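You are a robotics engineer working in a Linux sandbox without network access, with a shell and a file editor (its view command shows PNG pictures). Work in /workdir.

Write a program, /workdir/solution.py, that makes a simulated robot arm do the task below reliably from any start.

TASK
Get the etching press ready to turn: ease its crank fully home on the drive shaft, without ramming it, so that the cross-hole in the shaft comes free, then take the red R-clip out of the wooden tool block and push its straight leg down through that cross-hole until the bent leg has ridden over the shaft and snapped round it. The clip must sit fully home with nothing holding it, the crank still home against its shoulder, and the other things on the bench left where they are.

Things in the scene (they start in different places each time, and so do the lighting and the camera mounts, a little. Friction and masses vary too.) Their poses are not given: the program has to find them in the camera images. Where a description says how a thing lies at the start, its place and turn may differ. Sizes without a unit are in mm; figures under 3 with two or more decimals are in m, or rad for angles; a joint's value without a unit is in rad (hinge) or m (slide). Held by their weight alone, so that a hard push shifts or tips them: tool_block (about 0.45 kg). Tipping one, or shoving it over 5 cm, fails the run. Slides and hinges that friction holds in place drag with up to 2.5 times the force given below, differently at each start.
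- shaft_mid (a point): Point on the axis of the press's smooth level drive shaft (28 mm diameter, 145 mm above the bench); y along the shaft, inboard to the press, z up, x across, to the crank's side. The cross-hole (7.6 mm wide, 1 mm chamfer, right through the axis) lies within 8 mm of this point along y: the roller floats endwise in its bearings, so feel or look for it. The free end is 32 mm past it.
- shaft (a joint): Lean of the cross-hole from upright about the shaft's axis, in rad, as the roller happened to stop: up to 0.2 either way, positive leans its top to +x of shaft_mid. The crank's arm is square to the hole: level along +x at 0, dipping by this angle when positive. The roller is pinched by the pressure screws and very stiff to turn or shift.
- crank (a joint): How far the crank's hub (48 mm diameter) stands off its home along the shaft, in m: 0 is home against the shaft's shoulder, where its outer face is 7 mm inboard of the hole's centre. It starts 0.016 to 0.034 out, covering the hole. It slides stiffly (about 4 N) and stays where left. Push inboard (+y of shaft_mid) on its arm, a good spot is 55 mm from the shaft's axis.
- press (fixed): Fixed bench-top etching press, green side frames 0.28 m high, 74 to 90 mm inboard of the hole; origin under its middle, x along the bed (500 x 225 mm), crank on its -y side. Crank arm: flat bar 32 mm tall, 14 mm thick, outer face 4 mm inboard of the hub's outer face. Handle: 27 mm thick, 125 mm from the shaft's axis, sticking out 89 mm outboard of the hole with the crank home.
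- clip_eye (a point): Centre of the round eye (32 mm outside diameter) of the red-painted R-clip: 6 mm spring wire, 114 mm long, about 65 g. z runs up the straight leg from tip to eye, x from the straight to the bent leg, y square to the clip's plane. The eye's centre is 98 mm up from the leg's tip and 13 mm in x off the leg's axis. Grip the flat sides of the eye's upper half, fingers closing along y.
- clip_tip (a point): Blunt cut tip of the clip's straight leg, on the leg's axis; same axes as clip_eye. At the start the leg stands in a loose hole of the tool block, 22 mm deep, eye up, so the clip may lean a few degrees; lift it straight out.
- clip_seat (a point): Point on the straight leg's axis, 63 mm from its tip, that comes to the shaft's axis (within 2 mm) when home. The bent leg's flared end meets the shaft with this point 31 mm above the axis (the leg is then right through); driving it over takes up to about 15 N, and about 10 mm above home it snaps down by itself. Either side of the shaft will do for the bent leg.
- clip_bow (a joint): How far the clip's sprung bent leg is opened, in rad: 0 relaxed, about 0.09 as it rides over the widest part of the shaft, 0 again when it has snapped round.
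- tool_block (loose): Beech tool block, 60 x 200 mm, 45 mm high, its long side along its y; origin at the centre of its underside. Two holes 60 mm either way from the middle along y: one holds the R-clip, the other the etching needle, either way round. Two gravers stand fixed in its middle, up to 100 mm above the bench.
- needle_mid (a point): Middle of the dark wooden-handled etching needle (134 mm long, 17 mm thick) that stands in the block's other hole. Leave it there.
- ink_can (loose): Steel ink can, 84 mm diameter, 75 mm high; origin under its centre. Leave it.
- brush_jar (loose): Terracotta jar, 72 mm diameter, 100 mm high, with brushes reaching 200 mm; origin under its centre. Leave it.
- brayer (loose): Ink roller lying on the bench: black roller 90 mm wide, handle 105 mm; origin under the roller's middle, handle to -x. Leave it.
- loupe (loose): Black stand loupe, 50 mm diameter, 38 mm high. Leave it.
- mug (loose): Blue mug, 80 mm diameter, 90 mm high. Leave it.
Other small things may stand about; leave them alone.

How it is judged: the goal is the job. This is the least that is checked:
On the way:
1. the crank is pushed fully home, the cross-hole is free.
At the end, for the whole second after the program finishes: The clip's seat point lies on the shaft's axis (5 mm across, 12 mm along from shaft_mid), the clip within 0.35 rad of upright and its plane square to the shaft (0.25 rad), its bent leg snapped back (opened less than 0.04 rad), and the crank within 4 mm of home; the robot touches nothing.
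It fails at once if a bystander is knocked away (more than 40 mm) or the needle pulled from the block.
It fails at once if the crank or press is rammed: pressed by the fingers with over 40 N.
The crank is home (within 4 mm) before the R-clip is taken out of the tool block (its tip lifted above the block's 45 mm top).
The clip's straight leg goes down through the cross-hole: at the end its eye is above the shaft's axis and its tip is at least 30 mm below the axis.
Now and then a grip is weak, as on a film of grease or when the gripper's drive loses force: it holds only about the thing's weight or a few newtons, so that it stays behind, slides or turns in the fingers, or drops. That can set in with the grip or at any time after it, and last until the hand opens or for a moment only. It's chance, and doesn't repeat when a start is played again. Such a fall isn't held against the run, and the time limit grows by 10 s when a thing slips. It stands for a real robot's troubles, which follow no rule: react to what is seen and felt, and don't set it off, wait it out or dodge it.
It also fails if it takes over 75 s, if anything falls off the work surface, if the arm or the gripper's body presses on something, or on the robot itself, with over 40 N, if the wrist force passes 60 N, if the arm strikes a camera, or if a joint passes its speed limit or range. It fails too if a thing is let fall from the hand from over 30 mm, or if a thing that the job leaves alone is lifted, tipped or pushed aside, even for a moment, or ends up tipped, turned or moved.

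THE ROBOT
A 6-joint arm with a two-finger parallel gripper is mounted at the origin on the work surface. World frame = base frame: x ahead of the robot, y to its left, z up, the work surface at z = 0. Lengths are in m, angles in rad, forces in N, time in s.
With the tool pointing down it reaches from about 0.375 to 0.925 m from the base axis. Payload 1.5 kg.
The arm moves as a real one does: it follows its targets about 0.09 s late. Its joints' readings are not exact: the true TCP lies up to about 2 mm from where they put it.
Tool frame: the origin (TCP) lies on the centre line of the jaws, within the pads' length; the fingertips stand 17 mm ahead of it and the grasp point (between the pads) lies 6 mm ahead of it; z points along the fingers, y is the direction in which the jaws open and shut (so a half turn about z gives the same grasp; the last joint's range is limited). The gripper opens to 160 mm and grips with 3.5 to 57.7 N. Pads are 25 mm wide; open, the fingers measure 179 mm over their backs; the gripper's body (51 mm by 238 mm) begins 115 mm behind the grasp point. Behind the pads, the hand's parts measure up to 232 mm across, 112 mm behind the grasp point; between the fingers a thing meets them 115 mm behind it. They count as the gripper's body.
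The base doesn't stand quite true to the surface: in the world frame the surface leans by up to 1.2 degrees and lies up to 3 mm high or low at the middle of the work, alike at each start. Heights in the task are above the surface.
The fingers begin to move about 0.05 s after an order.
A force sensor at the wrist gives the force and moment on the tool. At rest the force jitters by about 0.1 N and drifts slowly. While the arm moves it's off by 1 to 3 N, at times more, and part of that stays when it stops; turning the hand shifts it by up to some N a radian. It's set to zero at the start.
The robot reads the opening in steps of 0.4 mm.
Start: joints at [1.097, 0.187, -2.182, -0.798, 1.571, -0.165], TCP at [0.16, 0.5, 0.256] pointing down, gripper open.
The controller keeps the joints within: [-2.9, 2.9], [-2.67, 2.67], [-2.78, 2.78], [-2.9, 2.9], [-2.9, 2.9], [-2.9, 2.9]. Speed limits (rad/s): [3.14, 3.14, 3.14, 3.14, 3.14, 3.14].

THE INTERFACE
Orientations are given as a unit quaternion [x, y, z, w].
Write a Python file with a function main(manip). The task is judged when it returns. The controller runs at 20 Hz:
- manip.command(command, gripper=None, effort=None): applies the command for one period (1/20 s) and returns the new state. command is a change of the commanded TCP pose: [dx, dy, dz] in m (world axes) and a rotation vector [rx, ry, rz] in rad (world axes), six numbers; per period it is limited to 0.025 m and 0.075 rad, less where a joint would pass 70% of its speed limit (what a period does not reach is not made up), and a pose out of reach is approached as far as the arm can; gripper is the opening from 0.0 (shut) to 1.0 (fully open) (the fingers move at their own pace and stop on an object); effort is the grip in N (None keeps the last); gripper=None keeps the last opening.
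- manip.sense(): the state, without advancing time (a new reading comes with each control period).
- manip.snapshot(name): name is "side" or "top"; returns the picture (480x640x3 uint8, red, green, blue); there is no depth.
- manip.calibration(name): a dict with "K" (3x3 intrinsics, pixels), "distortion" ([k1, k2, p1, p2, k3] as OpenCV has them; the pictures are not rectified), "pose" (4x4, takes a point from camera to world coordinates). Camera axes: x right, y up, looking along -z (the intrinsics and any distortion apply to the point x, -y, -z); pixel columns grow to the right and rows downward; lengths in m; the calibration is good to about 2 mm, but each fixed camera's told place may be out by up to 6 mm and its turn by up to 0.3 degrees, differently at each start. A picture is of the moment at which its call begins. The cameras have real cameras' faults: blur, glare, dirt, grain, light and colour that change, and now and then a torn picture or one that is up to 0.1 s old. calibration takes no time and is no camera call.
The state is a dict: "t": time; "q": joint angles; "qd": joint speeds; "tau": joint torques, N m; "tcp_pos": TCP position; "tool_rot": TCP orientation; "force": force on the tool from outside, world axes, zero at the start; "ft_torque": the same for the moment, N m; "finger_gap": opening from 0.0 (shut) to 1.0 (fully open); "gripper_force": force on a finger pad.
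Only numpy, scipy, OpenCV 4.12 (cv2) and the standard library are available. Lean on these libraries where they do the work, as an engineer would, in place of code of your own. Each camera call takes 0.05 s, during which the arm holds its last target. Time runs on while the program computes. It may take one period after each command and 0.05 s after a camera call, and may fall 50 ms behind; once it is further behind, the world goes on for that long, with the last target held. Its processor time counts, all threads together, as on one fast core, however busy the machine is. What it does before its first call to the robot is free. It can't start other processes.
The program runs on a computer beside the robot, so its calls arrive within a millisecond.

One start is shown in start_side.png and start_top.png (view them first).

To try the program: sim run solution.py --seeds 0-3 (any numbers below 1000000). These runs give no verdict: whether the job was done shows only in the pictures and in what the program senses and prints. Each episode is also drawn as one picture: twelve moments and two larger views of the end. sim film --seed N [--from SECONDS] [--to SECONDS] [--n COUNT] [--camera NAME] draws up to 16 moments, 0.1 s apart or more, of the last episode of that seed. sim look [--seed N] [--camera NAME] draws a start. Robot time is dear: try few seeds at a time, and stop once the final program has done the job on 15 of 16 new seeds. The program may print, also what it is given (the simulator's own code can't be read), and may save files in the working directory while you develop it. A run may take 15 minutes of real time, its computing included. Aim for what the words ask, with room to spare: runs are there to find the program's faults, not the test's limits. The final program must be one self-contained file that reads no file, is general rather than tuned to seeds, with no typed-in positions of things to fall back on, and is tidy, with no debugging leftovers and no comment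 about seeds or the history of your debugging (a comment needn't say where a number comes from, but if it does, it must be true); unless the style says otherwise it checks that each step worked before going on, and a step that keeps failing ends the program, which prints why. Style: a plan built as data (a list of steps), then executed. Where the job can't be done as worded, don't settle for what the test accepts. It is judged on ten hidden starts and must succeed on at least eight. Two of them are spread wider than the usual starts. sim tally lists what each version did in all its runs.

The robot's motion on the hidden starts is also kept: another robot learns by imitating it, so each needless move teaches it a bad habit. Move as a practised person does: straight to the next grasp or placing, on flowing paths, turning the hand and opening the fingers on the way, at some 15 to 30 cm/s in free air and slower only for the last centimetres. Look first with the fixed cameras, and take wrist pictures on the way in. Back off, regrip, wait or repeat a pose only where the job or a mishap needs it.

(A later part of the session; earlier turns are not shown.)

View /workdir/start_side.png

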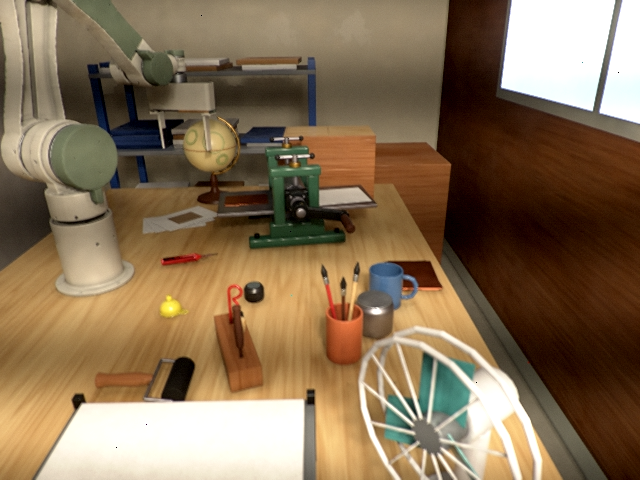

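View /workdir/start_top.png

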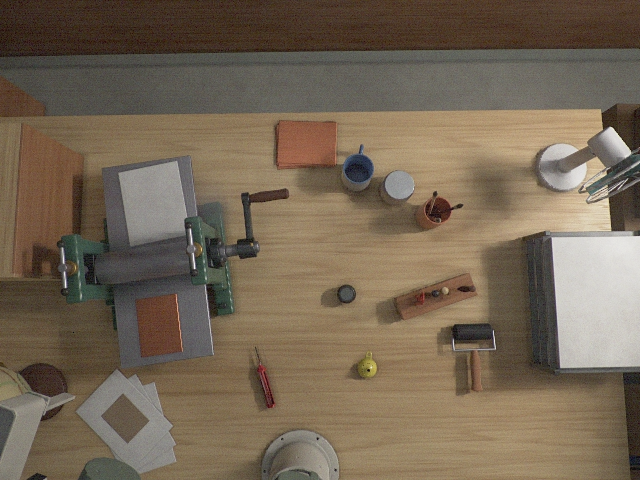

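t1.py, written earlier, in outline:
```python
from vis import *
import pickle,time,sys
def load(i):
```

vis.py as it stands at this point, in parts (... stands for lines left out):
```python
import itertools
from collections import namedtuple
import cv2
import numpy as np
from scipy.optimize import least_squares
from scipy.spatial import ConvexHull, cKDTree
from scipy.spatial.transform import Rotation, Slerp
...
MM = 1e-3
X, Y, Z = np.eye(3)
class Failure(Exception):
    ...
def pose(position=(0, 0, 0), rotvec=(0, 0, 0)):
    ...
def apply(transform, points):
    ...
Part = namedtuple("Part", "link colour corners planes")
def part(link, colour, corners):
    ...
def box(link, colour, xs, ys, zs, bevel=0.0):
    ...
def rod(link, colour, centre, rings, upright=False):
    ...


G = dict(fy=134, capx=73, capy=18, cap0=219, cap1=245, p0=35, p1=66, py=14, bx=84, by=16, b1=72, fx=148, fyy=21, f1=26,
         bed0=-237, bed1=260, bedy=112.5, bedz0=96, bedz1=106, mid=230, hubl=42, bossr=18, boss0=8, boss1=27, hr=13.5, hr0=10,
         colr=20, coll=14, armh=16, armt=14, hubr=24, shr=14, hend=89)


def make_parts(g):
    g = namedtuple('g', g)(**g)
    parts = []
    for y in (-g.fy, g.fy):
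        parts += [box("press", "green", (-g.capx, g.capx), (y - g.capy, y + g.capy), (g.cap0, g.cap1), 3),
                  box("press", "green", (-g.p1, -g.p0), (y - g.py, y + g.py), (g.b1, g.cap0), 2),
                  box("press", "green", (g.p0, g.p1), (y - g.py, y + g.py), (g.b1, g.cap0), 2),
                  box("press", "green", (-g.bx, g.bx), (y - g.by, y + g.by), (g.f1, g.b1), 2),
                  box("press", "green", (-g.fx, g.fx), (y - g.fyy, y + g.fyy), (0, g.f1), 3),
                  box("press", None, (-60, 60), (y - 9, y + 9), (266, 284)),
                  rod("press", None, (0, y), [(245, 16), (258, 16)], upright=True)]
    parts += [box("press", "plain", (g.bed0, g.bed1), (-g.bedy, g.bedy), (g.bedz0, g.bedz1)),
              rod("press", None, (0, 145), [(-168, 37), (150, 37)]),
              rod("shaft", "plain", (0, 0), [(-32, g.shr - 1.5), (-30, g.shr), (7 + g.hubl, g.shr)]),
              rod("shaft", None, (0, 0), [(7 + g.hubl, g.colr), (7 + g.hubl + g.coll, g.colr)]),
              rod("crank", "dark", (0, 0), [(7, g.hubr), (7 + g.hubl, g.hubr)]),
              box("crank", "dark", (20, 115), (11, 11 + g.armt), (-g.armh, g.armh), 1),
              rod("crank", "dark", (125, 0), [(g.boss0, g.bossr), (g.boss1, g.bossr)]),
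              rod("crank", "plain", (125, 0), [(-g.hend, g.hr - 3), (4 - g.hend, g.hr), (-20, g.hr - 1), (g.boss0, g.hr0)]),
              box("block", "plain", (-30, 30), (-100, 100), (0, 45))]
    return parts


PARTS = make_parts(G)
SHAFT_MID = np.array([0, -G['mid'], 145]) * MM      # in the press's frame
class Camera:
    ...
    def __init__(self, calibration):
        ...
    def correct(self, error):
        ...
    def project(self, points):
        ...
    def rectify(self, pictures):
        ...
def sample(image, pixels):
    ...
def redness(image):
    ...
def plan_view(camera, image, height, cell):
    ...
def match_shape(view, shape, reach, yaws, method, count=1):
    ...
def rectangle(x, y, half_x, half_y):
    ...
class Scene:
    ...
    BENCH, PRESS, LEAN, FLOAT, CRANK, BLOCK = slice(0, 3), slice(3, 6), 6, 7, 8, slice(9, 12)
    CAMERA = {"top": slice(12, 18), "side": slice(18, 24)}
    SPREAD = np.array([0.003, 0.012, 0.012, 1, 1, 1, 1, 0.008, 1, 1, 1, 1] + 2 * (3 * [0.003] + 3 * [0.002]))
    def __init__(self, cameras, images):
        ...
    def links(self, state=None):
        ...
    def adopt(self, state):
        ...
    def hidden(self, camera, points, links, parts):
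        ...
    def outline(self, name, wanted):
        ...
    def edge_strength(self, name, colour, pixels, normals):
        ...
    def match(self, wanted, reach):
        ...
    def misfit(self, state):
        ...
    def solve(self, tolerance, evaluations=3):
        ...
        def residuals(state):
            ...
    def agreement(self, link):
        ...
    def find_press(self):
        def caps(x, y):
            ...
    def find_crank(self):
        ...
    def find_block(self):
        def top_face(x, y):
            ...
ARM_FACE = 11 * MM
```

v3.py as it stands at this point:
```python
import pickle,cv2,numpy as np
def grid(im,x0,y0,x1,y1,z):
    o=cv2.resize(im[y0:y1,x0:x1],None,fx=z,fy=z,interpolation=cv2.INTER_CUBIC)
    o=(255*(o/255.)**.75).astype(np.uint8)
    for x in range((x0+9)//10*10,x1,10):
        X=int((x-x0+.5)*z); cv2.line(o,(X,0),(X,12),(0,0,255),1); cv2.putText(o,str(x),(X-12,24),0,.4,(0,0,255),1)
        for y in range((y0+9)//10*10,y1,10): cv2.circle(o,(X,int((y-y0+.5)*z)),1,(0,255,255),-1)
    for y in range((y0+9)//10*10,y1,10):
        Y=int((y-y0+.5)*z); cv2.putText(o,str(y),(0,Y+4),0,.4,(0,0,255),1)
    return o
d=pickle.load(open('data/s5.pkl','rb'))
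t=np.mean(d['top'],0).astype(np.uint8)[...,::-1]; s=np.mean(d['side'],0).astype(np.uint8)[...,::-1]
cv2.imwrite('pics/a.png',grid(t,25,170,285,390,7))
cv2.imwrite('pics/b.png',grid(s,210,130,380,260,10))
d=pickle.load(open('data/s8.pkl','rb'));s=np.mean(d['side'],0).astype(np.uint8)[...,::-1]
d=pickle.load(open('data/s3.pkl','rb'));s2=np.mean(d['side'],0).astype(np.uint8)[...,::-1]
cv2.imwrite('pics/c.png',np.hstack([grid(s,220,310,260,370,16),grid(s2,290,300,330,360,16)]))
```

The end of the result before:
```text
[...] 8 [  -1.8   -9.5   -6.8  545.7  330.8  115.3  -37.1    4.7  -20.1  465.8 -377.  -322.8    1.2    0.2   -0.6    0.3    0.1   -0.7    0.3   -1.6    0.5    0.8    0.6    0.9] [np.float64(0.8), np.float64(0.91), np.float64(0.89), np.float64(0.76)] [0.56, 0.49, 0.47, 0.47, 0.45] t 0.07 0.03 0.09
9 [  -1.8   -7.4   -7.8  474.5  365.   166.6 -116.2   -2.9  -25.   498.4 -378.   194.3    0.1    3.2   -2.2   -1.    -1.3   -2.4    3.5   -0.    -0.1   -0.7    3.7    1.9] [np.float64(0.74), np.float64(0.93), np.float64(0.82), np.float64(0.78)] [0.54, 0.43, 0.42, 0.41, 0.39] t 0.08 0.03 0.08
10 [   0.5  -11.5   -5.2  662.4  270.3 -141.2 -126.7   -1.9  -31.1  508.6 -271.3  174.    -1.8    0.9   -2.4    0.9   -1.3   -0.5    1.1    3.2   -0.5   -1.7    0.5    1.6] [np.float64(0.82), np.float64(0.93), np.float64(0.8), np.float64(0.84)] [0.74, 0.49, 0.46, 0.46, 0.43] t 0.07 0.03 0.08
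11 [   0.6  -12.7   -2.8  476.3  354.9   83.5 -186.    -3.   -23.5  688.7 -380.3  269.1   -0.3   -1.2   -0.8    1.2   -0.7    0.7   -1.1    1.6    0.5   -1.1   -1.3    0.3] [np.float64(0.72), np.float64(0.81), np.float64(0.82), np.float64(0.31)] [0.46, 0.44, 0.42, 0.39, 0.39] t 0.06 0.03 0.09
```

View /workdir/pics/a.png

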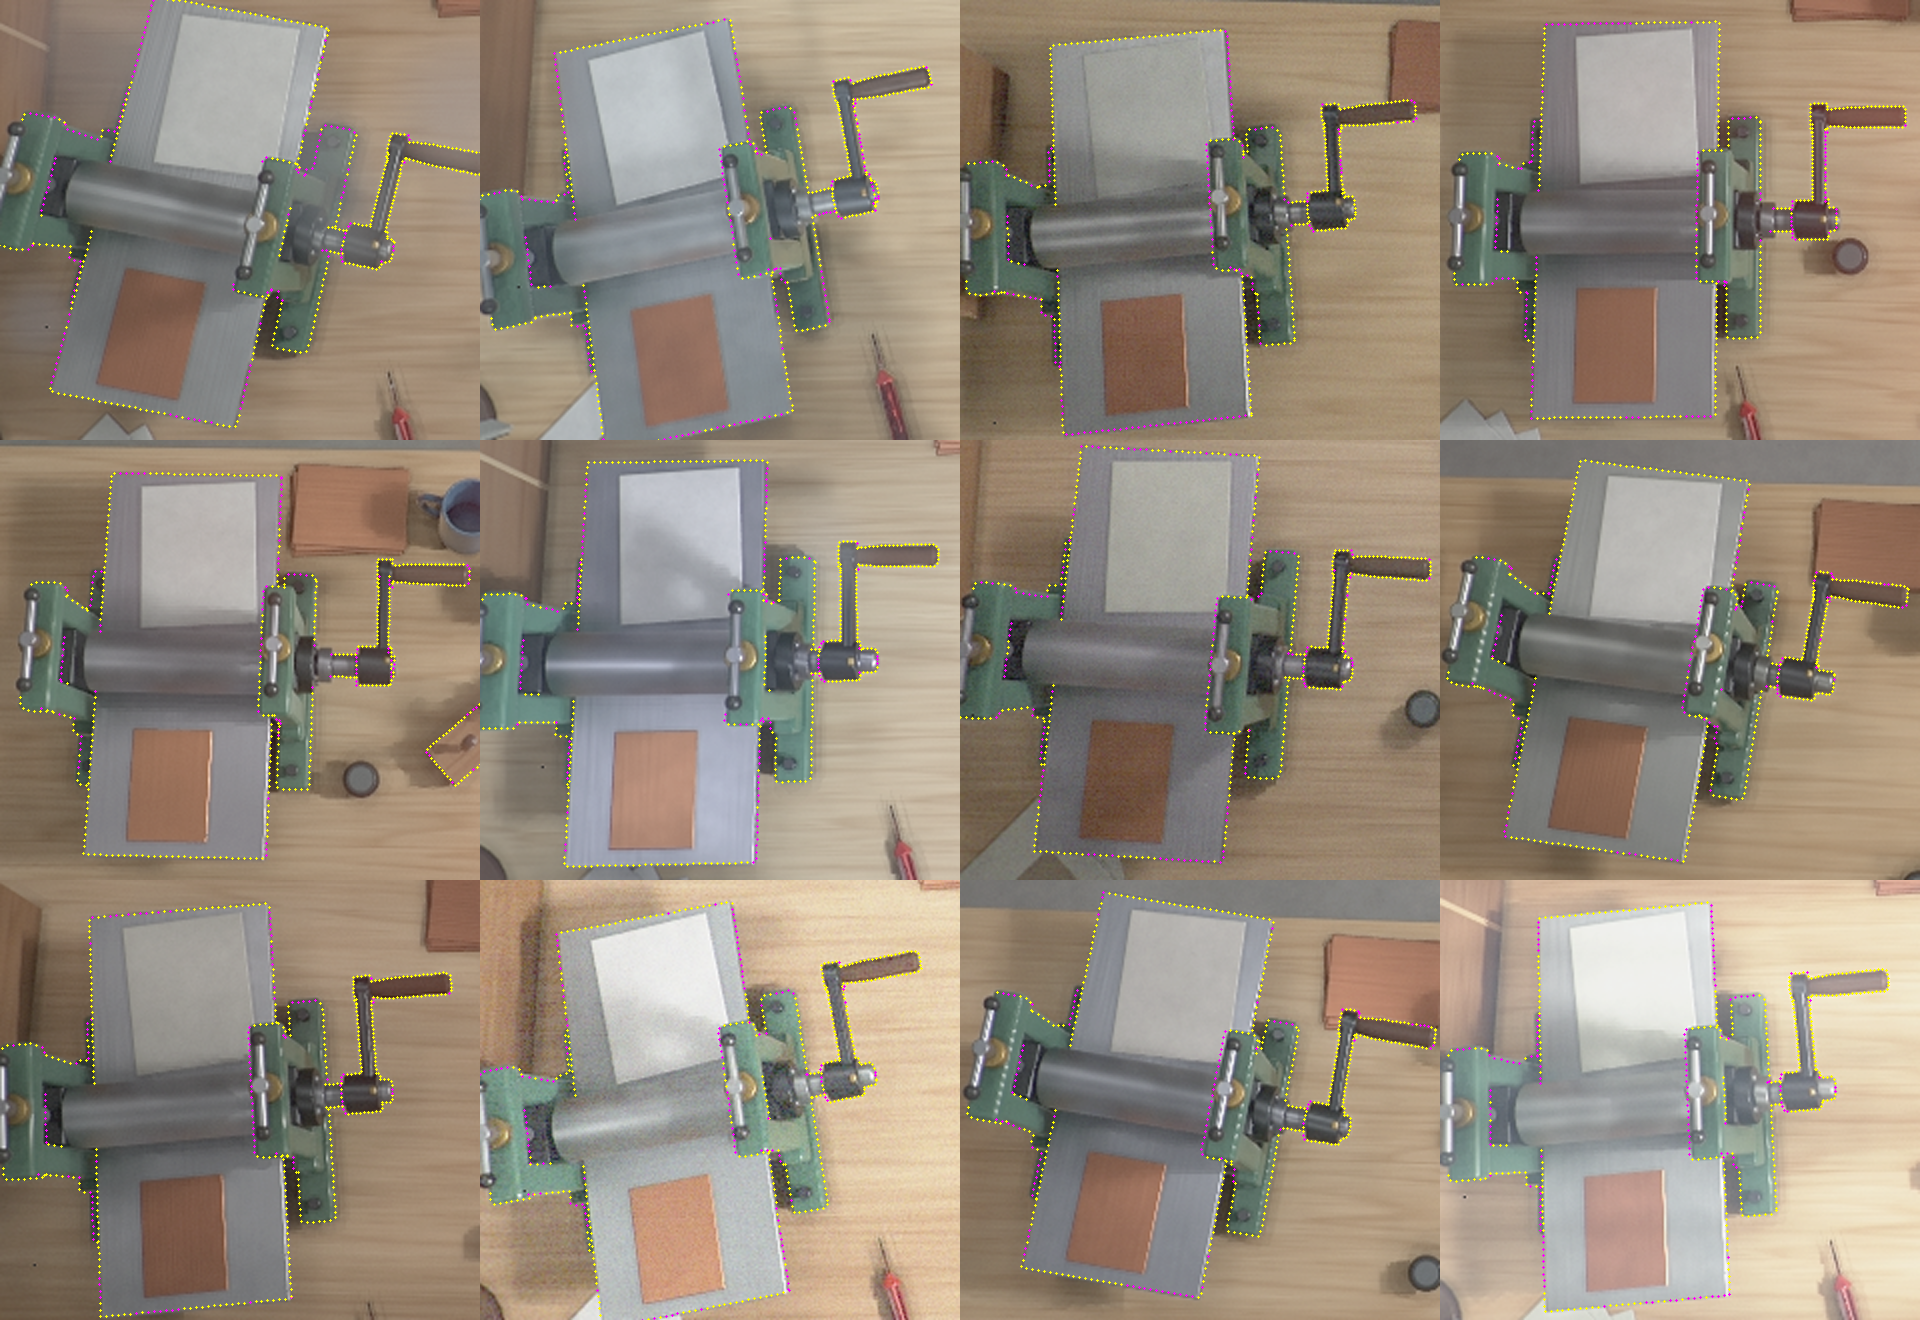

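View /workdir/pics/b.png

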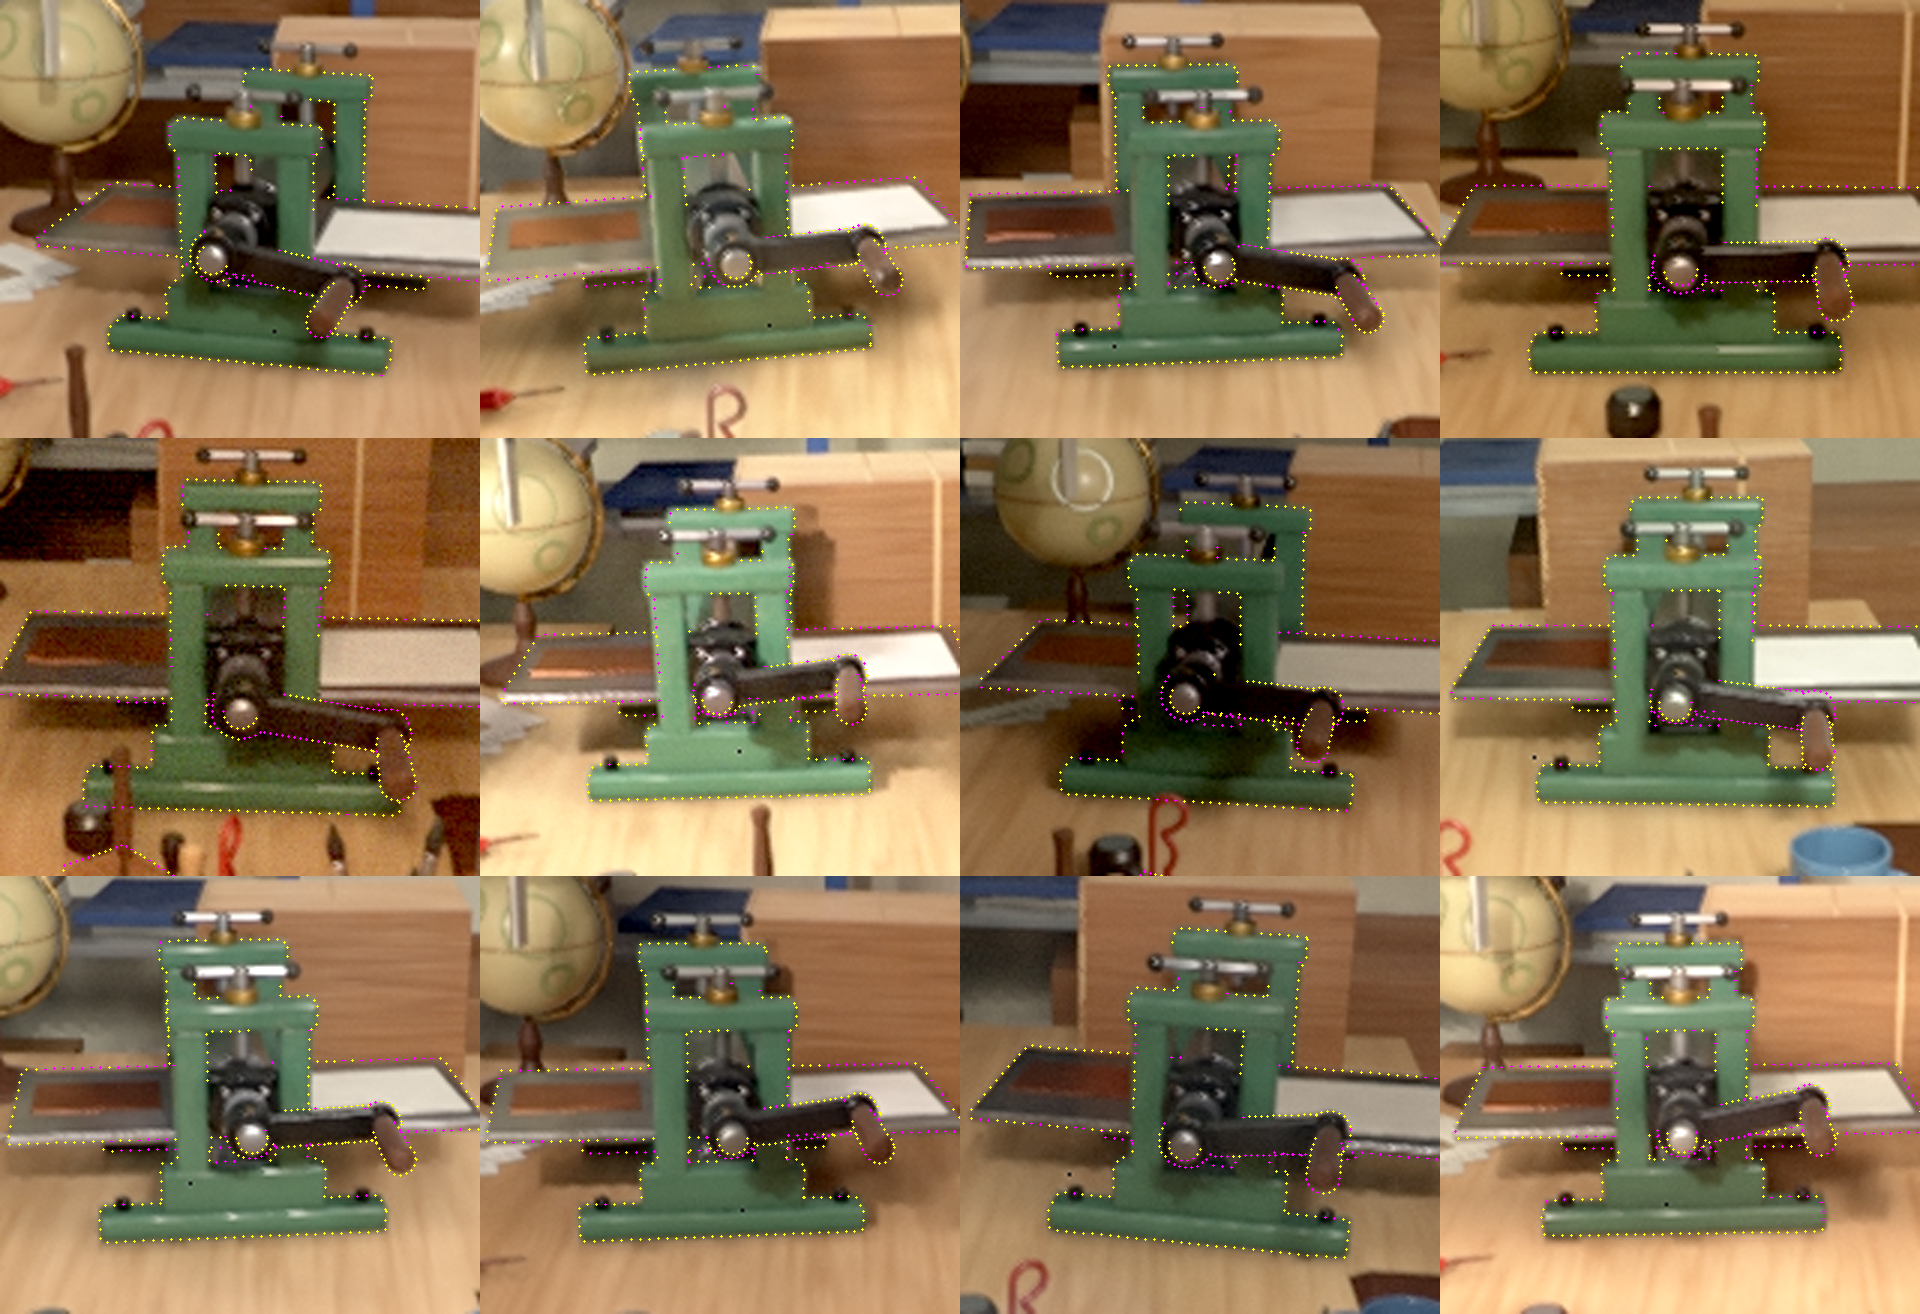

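```bash
cd /workdir; cat > ba.py <<'E'
import vis
from t1 import *
st=pickle.load(open('st.pkl','rb'))
S=[load(i) for i in range(12)]
for s,x in zip(S,st): s.adopt(x.copy())
S[11].state[9:12]=S[11].find_block()[1][1:]
keys=[k for k in G if k not in('mid','colr','coll','armh','armt','hubr','shr','hend')]
g=dict(G);g0=dict(G)
for it in range(6):
    vis.PARTS[:]=make_parts(g)
    alt=[make_parts({**g,k:g[k]+.1}) for k in keys]
    H=np.eye(len(keys))/4**2;b=np.array([(g[k]-g0[k])/16 for k in keys]);tot=0
    for s in S:
        for _ in range(1): s.match({'press','shaft','crank','block'},2.5 if it<3 else 2);s.solve(.5)
        x=s.state.copy();r=s.misfit(x);w=1/np.sqrt(1+(r/.5)**2);tot+=np.mean(np.log1p((r/.5)**2))
        J=np.array([(s.misfit(x+1e-5*e)-r)/1e-5 for e in np.eye(24)]).T;s.adopt(x)
        M=s.matches;own=[]
        for n,l,p,*_ in M:
            dd=np.array([abs((p@q.planes[:,:3].T+q.planes[:,3]).max(1)) if q.link==l and q.colour else np.full(len(p),9) for q in vis.PARTS]);own.append(dd.argmin(0))
        Jg=[]
        for A in alt:
            M2=[]
            for m,o in zip(M,own):
                p=m[2].copy()
                for j in set(o):
                    c0,c1=vis.PARTS[j].corners,A[j].corners
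                    if abs(c0-c1).max()>0:
                        dist=np.linalg.norm(p[o==j][:,None]-c0[None],axis=2)
                        T=np.linalg.lstsq(np.c_[c0,np.ones(len(c0))],c1-c0,rcond=None)[0]
                        p[o==j]+=np.c_[p[o==j],np.ones((o==j).sum())]@T
                M2.append(m[:2]+(p,)+m[3:])
            s.matches=M2;Jg.append((s.misfit(x)-r)/.1)
        s.matches=M;Jg=np.array(Jg).T*w[:,None];J=J*w[:,None];r=r*w
        Hs=J.T@J+np.diag(1/s.SPREAD**2);bs=J.T@r+x/s.SPREAD**2;C=Jg.T@J
        H+=Jg.T@Jg-C@np.linalg.solve(Hs,C.T);b+=Jg.T@r-C@np.linalg.solve(Hs,bs)
    dx=-np.linalg.solve(H,b)*1.3
    for k,v in zip(keys,dx):g[k]+=v
    print(round(tot,3),{k:round(float(g[k]),1) for k in keys})
for s in S: print(s.state*1000,[round(float(s.agreement(l)),2) for l in ('press','shaft','crank','block')])
A=np.array([s.state for s in S])*1000;print(A.mean(0),A.std(0),sep='\n')
E
export OPENBLAS_NUM_THREADS=1; python3 ba.py
```

```text
7.148 {'fy': 135.0, 'capx': 73.7, 'capy': 16.9, 'cap0': 219.3, 'cap1': 244.3, 'p0': 36.2, 'p1': 68.0, 'py': 11.9, 'bx': 83.5, 'by': 13.1, 'b1': 72.0, 'fx': 148.7, 'fyy': 20.8, 'f1': 26.1, 'bed0': -239.0, 'bed1': 259.5, 'bedy': 111.5, 'bedz0': 95.8, 'bedz1': 102.5, 'hubl': 40.6, 'bossr': 16.7, 'boss0': 9.7, 'boss1': 26.2, 'hr': 13.2, 'hr0': 9.9}
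5.499 {'fy': 135.0, 'capx': 73.8, 'capy': 16.8, 'cap0': 219.2, 'cap1': 244.2, 'p0': 36.2, 'p1': 68.3, 'py': 12.0, 'bx': 83.5, 'by': 13.0, 'b1': 71.9, 'fx': 148.8, 'fyy': 20.8, 'f1': 26.1, 'bed0': -239.2, 'bed1': 259.4, 'bedy': 111.6, 'bedz0': 96.3, 'bedz1': 101.9, 'hubl': 39.6, 'bossr': 16.4, 'boss0': 9.4, 'boss1': 26.3, 'hr': 13.1, 'hr0': 9.9}
5.184 {'fy': 134.9, 'capx': 73.8, 'capy': 16.8, 'cap0': 219.2, 'cap1': 244.2, 'p0': 36.2, 'p1': 68.3, 'py': 12.0, 'bx': 83.5, 'by': 13.0, 'b1': 71.9, 'fx': 148.8, 'fyy': 20.8, 'f1': 26.2, 'bed0': -239.3, 'bed1': 259.4, 'bedy': 111.7, 'bedz0': 97.0, 'bedz1': 101.9, 'hubl': 39.3, 'bossr': 16.5, 'boss0': 9.5, 'boss1': 26.3, 'hr': 13.1, 'hr0': 9.9}
4.362 {'fy': 134.9, 'capx': 73.8, 'capy': 16.8, 'cap0': 219.3, 'cap1': 244.2, 'p0': 36.2, 'p1': 68.3, 'py': 12.0, 'bx': 83.5, 'by': 13.0, 'b1': 71.9, 'fx': 148.8, 'fyy': 20.8, 'f1': 26.2, 'bed0': -239.2, 'bed1': 259.2, 'bedy': 111.6, 'bedz0': 97.5, 'bedz1': 102.1, 'hubl': 39.2, 'bossr': 16.4, 'boss0': 9.5, 'boss1': 26.2, 'hr': 13.1, 'hr0': 9.9}
4.229 {'fy': 134.9, 'capx': 73.8, 'capy': 16.8, 'cap0': 219.3, 'cap1': 244.2, 'p0': 36.2, 'p1': 68.3, 'py': 11.9, 'bx': 83.5, 'by': 13.0, 'b1': 71.9, 'fx': 148.8, 'fyy': 20.8, 'f1': 26.2, 'bed0': -239.2, 'bed1': 259.2, 'bedy': 111.6, 'bedz0': 97.7, 'bedz1': 102.2, 'hubl': 39.2, 'bossr': 16.4, 'boss0': 9.5, 'boss1': 26.2, 'hr': 13.1, 'hr0': 9.9}
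4.194 {'fy': 134.8, 'capx': 73.8, 'capy': 16.8, 'cap0': 219.4, 'cap1': 244.2, 'p0': 36.2, 'p1': 68.3, 'py': 11.9, 'bx': 83.5, 'by': 13.0, 'b1': 71.9, 'fx': 148.8, 'fyy': 20.8, 'f1': 26.2, 'bed0': -239.2, 'bed1': 259.2, 'bedy': 111.6, 'bedz0': 97.8, 'bedz1': 102.2, 'hubl': 39.2, 'bossr': 16.4, 'boss0': 9.4, 'boss1': 26.2, 'hr': 13.1, 'hr0': 9.9}
[  -1.8   -0.8   -8.7  514.2  348.1 -194.6  166.8    3.8  -24.   415.2 -199.2  531.3    0.3    1.    -1.2   -0.6   -0.7   -1.3    1.2   -0.8   -0.1   -0.1    1.8    0.7] [0.88, 0.87, 0.85, 0.88]
[  -3.4   -2.1   -9.   439.9  357.5  179.5  -28.4   -4.   -36.   481.8 -214.1   26.8    1.4   -1.5   -1.1    0.     1.6    1.4   -1.4   -2.5    0.5    2.1   -2.    -1. ] [0.83, 0.74, 0.82, 0.81]
[  -0.3   -3.2  -16.   599.5  351.5  119.   192.3   -2.7  -30.   484.8 -343.8 -192.8   -2.1    1.4    0.8   -0.2   -1.    -0.5    1.3   -0.3   -2.4    0.4    0.7    1.1] [0.88, 0.94, 0.85, 0.7]
[  -1.1   -8.8  -15.2  495.1  245.4   31.7   -4.5   -5.   -32.2  548.  -360.3  133.5   -2.1   -0.3    2.3   -0.1   -0.6    0.3   -0.5   -2.2   -3.2    1.8   -0.7    0. ] [0.91, 0.72, 0.78, 0.9]
[  -2.1   -2.8  -11.8  605.7  176.8   -9.1  162.1   -5.8  -40.6  553.5 -232.3  721.3    0.7   -1.1   -3.1    0.    -0.2   -1.9   -0.6    0.7    1.1   -0.5    1.6    0.7] [0.92, 0.93, 0.77, 0.87]
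[  -2.3   -3.9  -14.   491.8  379.     0.1  -93.5   -1.   -18.3  565.2 -217.6  410.9    0.     0.4   -4.4   -0.4   -0.6   -0.8    1.1    1.8    0.7   -1.2    1.3    0.5] [0.89, 0.83, 0.85, 0.84]
[  -1.2   -7.7  -11.   443.8  308.1  -46.9   63.8    6.3  -22.2  410.4 -203.3 -354.5   -1.8   -1.1   -0.9    0.7   -0.6    1.1   -1.     0.5   -1.7    0.2   -1.7    0. ] [0.85, 0.81, 0.83, 0.92]
[  -1.4   -6.   -15.3  658.   278.5 -106.6  158.5   -4.2  -21.1  422.  -249.2 -217.6   -1.6    0.6   -2.3   -0.7   -0.4   -0.3    1.     1.3   -1.1   -0.1    0.7    0.1] [0.89, 0.9, 0.8, 0.93]
[  -1.1   -5.4  -11.   546.4  331.6  114.2  -28.6    4.8  -19.5  465.  -377.4 -334.8   -0.     0.1    0.5   -0.     0.5   -0.8    0.1   -1.4   -0.7    1.5    0.6    0.6] [0.87, 0.97, 0.93, 0.84]
[  -2.1   -1.9  -10.   475.2  366.4  164.6 -123.4   -3.3  -24.7  498.2 -376.6  196.4   -0.5    2.9   -2.    -1.5   -1.3   -2.5    3.1   -0.3   -0.8   -0.5    3.9    1.4] [0.87, 0.87, 0.88, 0.8]
[   0.3   -1.9  -10.3  663.2  270.3 -141.4 -134.1   -1.3  -30.   509.2 -271.7  175.2   -1.8    0.2   -2.3    0.4   -0.9   -1.4    0.3    3.    -0.7   -1.3    1.1    1.2] [0.91, 1.0, 0.82, 0.93]
[   0.8   -7.5   -8.9  478.   356.3   83.  -180.6   -3.5  -23.   424.4 -385.7 -747.5   -1.4   -1.9   -0.2    1.3   -0.8   -0.8   -1.9    1.8   -0.6   -0.6   -0.4    0.8] [0.88, 0.84, 0.88, 0.44]
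[  -1.3   -4.3  -11.8  534.2  314.1   16.1   12.5   -1.3  -26.8  481.5 -285.9   29.    -0.7    0.1   -1.2   -0.1   -0.4   -0.6    0.2    0.1   -0.7    0.1    0.6    0.5]
[  1.1   2.6   2.6  75.8  57.9 116.5 127.3   3.9   6.7  53.4  73.1 401.1   1.1   1.3   1.7   0.7   0.8   1.1   1.3   1.6   1.2   1.1   1.5   0.6]
```

```bash
cd /workdir; python3 - <<'E'
import re
s=open('vis.py').read()
a=s.index('G = dict(');b=s.index('def make_parts')
s=s[:a]+'''G = dict(fy=135, capx=74, capy=17, cap0=219, cap1=244, p0=36, p1=68, py=12, bx=83.5, by=13, b1=72, fx=149, fyy=21, f1=26,
         bed0=-239, bed1=259, bedy=112, bedz0=97, bedz1=102, mid=231, hubl=39.5, bossr=16.5, boss0=9.5, boss1=26, hr=13.2, hr0=10,
         colr=20, coll=14, armh=16, armt=14, hubr=24, shr=14, hend=89)


'''+s[b:]
s+='''

def clip_wire():
    """Points along the clip's wire, about 2 mm apart, in the frame of its tip."""
    arc = [(13 + 13 * np.cos(a), 98 + 13 * np.sin(a)) for a in np.radians(np.arange(180, -61, -20))]
    path = np.array([(0, 0), *arc, *BENT])
    along = np.r_[0, np.cumsum(np.linalg.norm(np.diff(path, axis=0), axis=1))]
    stations = np.arange(1, along[-1], 1.5)
    return np.c_[np.interp(stations, along, path[:, 0]), 0 * stations, np.interp(stations, along, path[:, 1])] * MM

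BENT = [(9.5, 80), (15, 71.5), (17, 63), (15.5, 56), (11, 49), (14, 41), (22, 30)]
WIRE = clip_wire()


def red_lines(image):
    """Thin red things, with their surroundings taken away."""
    red = redness(image)
    return cv2.morphologyEx(np.maximum(red, 0), cv2.MORPH_TOPHAT, np.ones((9, 9), np.uint8))


def fit_wire(views, place, start, spread, wire):
    """Fit the clip's pose place(values) to (camera, red lines) views. Returns the values and each view's correlation."""
    patches = []
    for camera, lines in views:
        pixels = camera.project(apply(place(start), wire))
        near = np.zeros(lines.shape, np.uint8)
        cv2.polylines(near, [pixels.round().astype(np.int32)], False, 1, 9)
        rows, columns = np.nonzero(near)
        seen = lines[rows, columns]
        radius = 3 * MM * camera.matrix[0, 0] / np.linalg.norm(place(start)[:3, 3] - camera.centre)
        patches.append((camera, np.c_[columns, rows], np.minimum(seen / (np.percentile(seen, 93) + 0.02), 1), radius))

    def drawn(values):
        points = apply(place(values), wire)
        return [1 / (1 + np.exp((cKDTree(camera.project(points)).query(pixels)[0] - radius - 0.2) / 0.45))
                for camera, pixels, _, radius in patches]

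    def residuals(values):
        return np.concatenate([(model - patch[2]) / 0.4 for model, patch in zip(drawn(values), patches)] + [values / spread])

    values = least_squares(residuals, start, x_scale=np.minimum(spread, 0.1), loss="soft_l1", max_nfev=12, ftol=1e-4).x
    return values, [np.corrcoef(model, patch[2])[0, 1] for model, patch in zip(drawn(values), patches)]


def standing(hole, values):
    """Pose of a clip standing in a hole: shifted a little, leaning, and turned about its leg."""
    return hole @ pose(values[:3], (*values[3:5], 0)) @ pose(-0.022 * Z, values[5] * Z)


def search_standing(views, block):
    """The best (score, hole, values) of a clip in either hole of a block."""
    tries = np.array([(0, 0, 0, a, b, yaw) for yaw in np.arange(-np.pi, np.pi, 0.2) for a in (-0.06, 0, 0.06) for b in (-0.06, 0, 0.06)])
    wire = WIRE[WIRE[:, 2] > 0.024][::3] - 0.022 * Z
    turns = (Rotation.from_rotvec(tries[:, 3:] * (1, 1, 0)) * Rotation.from_rotvec(tries[:, 3:] * Z)).as_matrix()
    points = wire @ turns.transpose(0, 2, 1)
    found = []
    for y in (-0.06, 0.06):
        hole = block @ pose((0, y, 0.045))
        scores = [sample(lines, camera.project(apply(hole, points))).mean(1) for camera, lines in views]
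        score = np.sqrt(scores[0] * scores[1]) + 0.5 * scores[1]
        found.append((score.max(), hole, tries[score.argmax()]))
    return max(found, key=lambda f: f[0])
'''
open('vis.py','w').write(s)
E
cat > t2.py <<'E'
from t1 import *
import vis
T=[];S=[];out=[]
for i in range(12):
    t=time.process_time();sc=load(i);sc.find_press();sc.find_crank()
    views=[(sc.cameras[c],red_lines(sc.images[c])) for c in ('top','side')]
    soft=[(c,cv2.GaussianBlur(l,(0,0),1.2)) for c,l in views]
    B=sc.find_block();bench=sc.links()['bench']
    sco=[search_standing(soft,bench@pose((x,y,0),Z*a))[0] for _,x,y,a in B]
    b=B[np.argmax([s*b[0]**2 for s,b in zip(sco,B)])]
    sc.state[sc.BLOCK]=b[1:]
    for r in (5,3,2,2): sc.match({'press','shaft','crank','block'},r);sc.solve(r/4)
    t1=time.process_time()
    _,hole,v=search_standing([(c,cv2.GaussianBlur(l,(0,0),.7)) for c,l in views],sc.links()['block'])
    w=WIRE[WIRE[:,2]>.022]
    v,cc=fit_wire(views,lambda v:standing(hole,v),v,np.array([.002,.002,.001,.05,.05,10]),w)
    print(i,np.array([x[0] for x in B])*100,np.array(sco)*100,'%.2f'%sc.agreement('block'),v*1000,np.array(cc)*100,'lean %.3f t %.2f %.2f'%(sc.state[6],t1-t,time.process_time()-t1))
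    P=apply(standing(hole,v),w[::2]);out.append((sc,standing(hole,v)))
    c=apply(hole,[0,0,.03])
    T.append(np.hstack([draw(sc,'top',c,24,36,6,P),draw(sc,'side',c,28,36,6,P)]))
cv2.imwrite(f'pics/a.png',np.vstack([np.hstack(T[i*3:i*3+3]) for i in range(4)]))
R=[]
u,v=np.meshgrid(np.arange(-15,40,.1),np.arange(120,15,-.1))
for i in (0,2,3,5,6,7,8):
    sc,T=out[i];px=sc.cameras['side'].project(apply(T,np.stack([u,0*u,v],-1)*MM));R.append(sample(red_lines(sc.images['side']),px));R[-1]/=np.percentile(R[-1],95)
o=cv2.cvtColor((np.mean(R,0)*220).clip(0,255).astype(np.uint8),cv2.COLOR_GRAY2BGR)
for p in WIRE*1000:cv2.circle(o,(int((p[0]+15)*10),int((120-p[2])*10)),2,(0,0,255),-1)
cv2.imwrite('pics/b.png',o)
E
export OPENBLAS_NUM_THREADS=1; python3 t2.py
```

View /workdir/pics/a.png

View /workdir/pics/b.png

```text
0 [61.1 55.7 43.7 43.3 41. ] [41.8  8.4  3.8 15.8  4.8] 0.89 [ -0.8  -3.    0.7 -47.   51.1 264.2] [93.7 90. ] lean 0.167 t 0.26 0.03
1 [68.8 47.1 41.1 41.1 40.1] [14.7 12.   6.8  3.9  4. ] 0.77 [   3.4   -1.6   -0.   -22.6   -5.6 -236.6] [94.2 67.6] lean -0.031 t 0.25 0.04
2 [61.8 47.4 45.4 44.6 39.1] [34.6  7.4  1.5  7.8  5.1] 0.74 [   0.5   -0.4   -0.7  -26.4   25.7 -256.8] [90.5 86.4] lean 0.192 t 0.24 0.04
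3 [58.4 56.4 49.3 47.1 44.3] [48.3 17.3 11.9 13.5  6. ] 0.88 [  0.4  -1.1  -0.9 -33.5  35.1 262.2] [92.9 95.6] lean -0.004 t 0.26 0.03
4 [58.5 47.7 43.1 41.5 39. ] [57.5  9.7  9.5 14.1  7.1] 0.87 [ -0.3  -0.9  -0.7 -37.1  59.4 560.9] [88.9 95.9] lean 0.159 t 0.27 0.04
5 [68.8 47.3 47.1 46.3 45.1] [33.4 16.9  3.8  0.4  6.3] 0.84 [ -1.1  -1.6  -0.7 -29.8  44.   53. ] [90.  94.4] lean -0.097 t 0.28 0.04
6 [65.9 46.9 39.7 38.5 38.1] [34.5 16.7  6.  19.2 10.5] 0.93 [  1.6  -3.6  -0.8 -70.9  -4.3 314.9] [93.2 93.9] lean 0.061 t 0.27 0.04
7 [67.3 52.1 45.7 45.6 41.1] [34.9  9.   9.8  3.7  1.2] 0.94 [  0.7  -1.   -0.7 -24.2  32.  -35.9] [94.6 88.1] lean 0.159 t 0.28 0.03
8 [55.7 49.2 47.1 46.7 45.3] [36.2 26.1  8.5  5.2 33.2] 0.81 [  1.2  -0.9   0.3 -31.   21.6 238.8] [88.7 95. ] lean -0.028 t 0.26 0.03
9 [54.1 43.  41.7 41.2 40.7] [33.8  2.  15.7  4.1 17.9] 0.84 [   2.3    0.2   -1.5  -15.7   10.4 -189.5] [85.4 82.5] lean -0.122 t 0.28 0.06
10 [74.  49.4 46.2 45.9 42.9] [25.  12.6  4.2  9.1  8.1] 0.94 [  1.6  -0.6   0.  -16.7  25.  382.4] [88.3 75.1] lean -0.132 t 0.28 0.05
11 [46.1 43.8 41.8 38.6 38.5] [10.1 40.8  2.9  2.8  4.9] 0.40 [   0.6   -2.7   -4.2    2.8   27.  -188.2] [90.3 93.3] lean -0.179 t 0.27 0.05
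```

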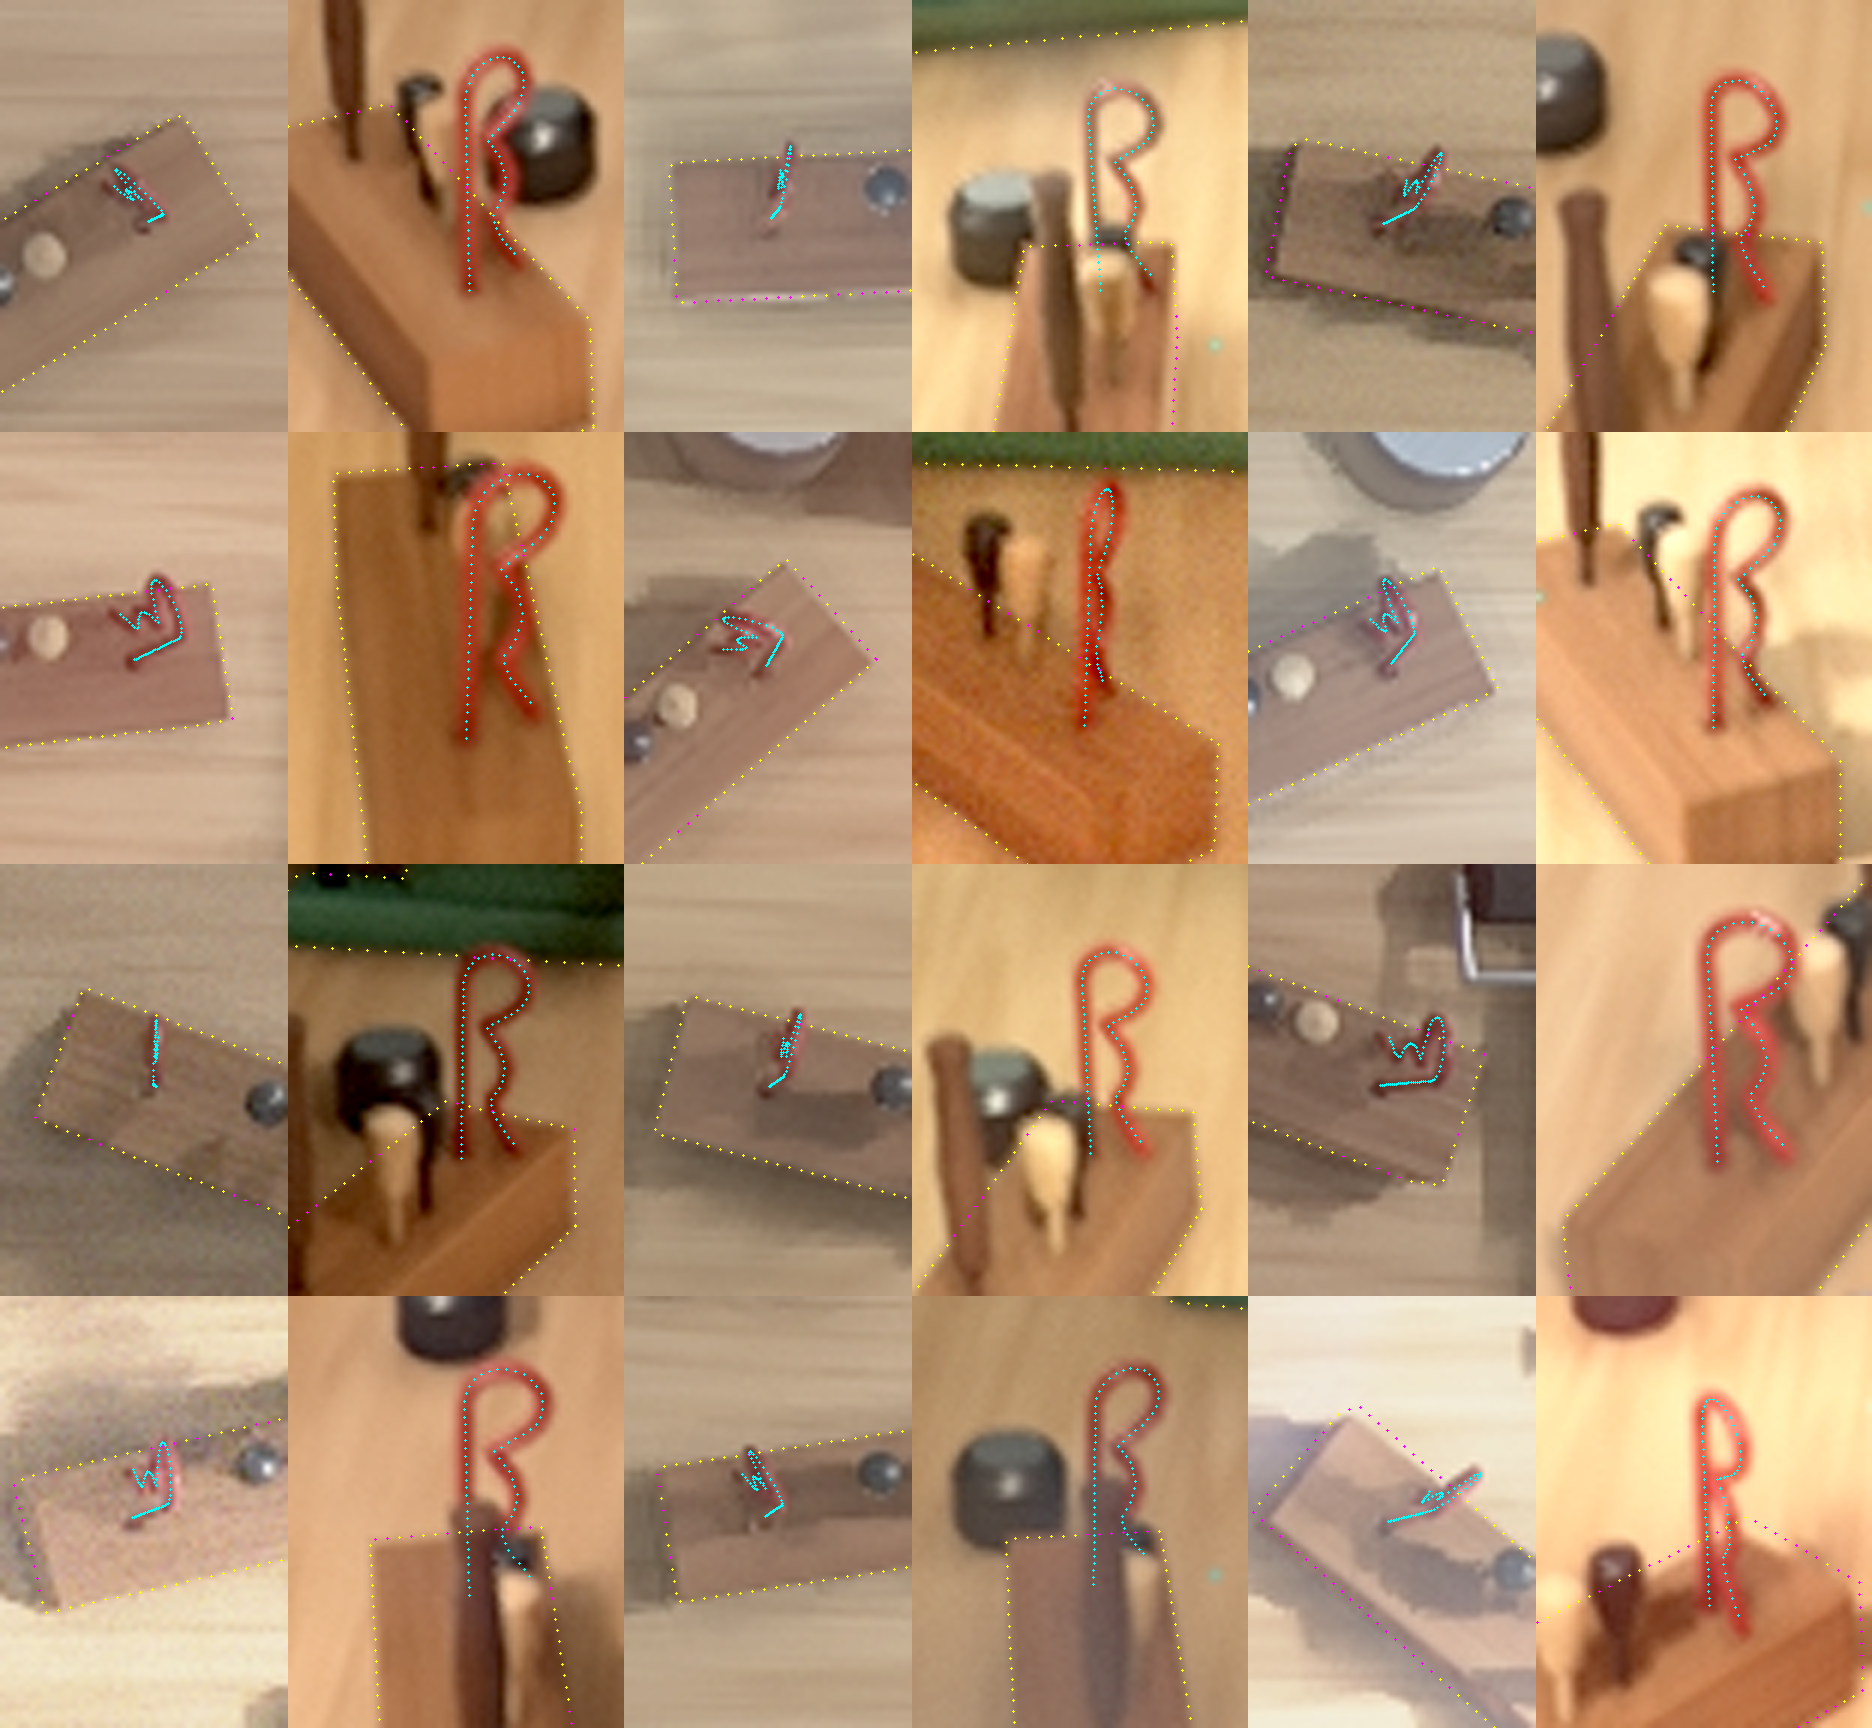

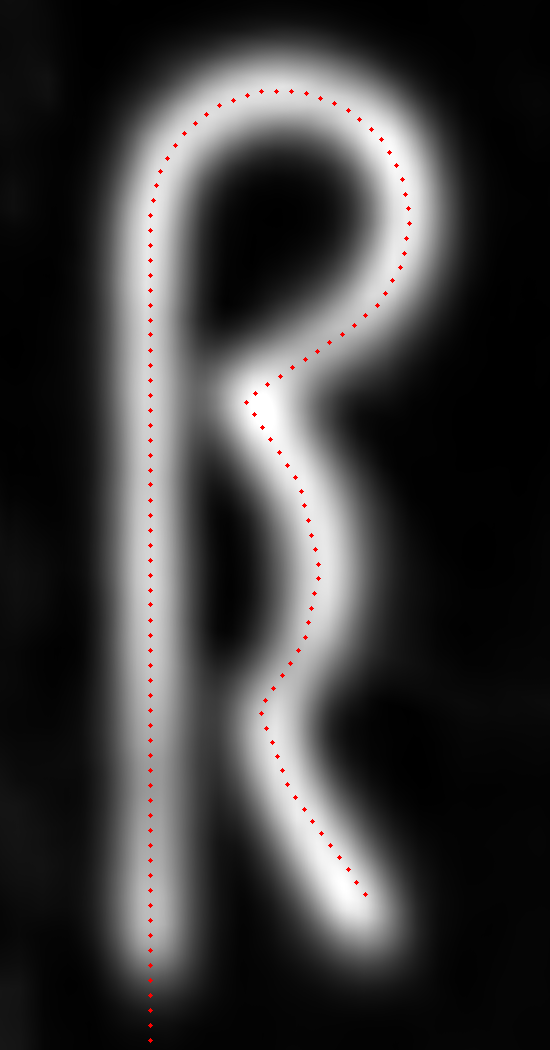

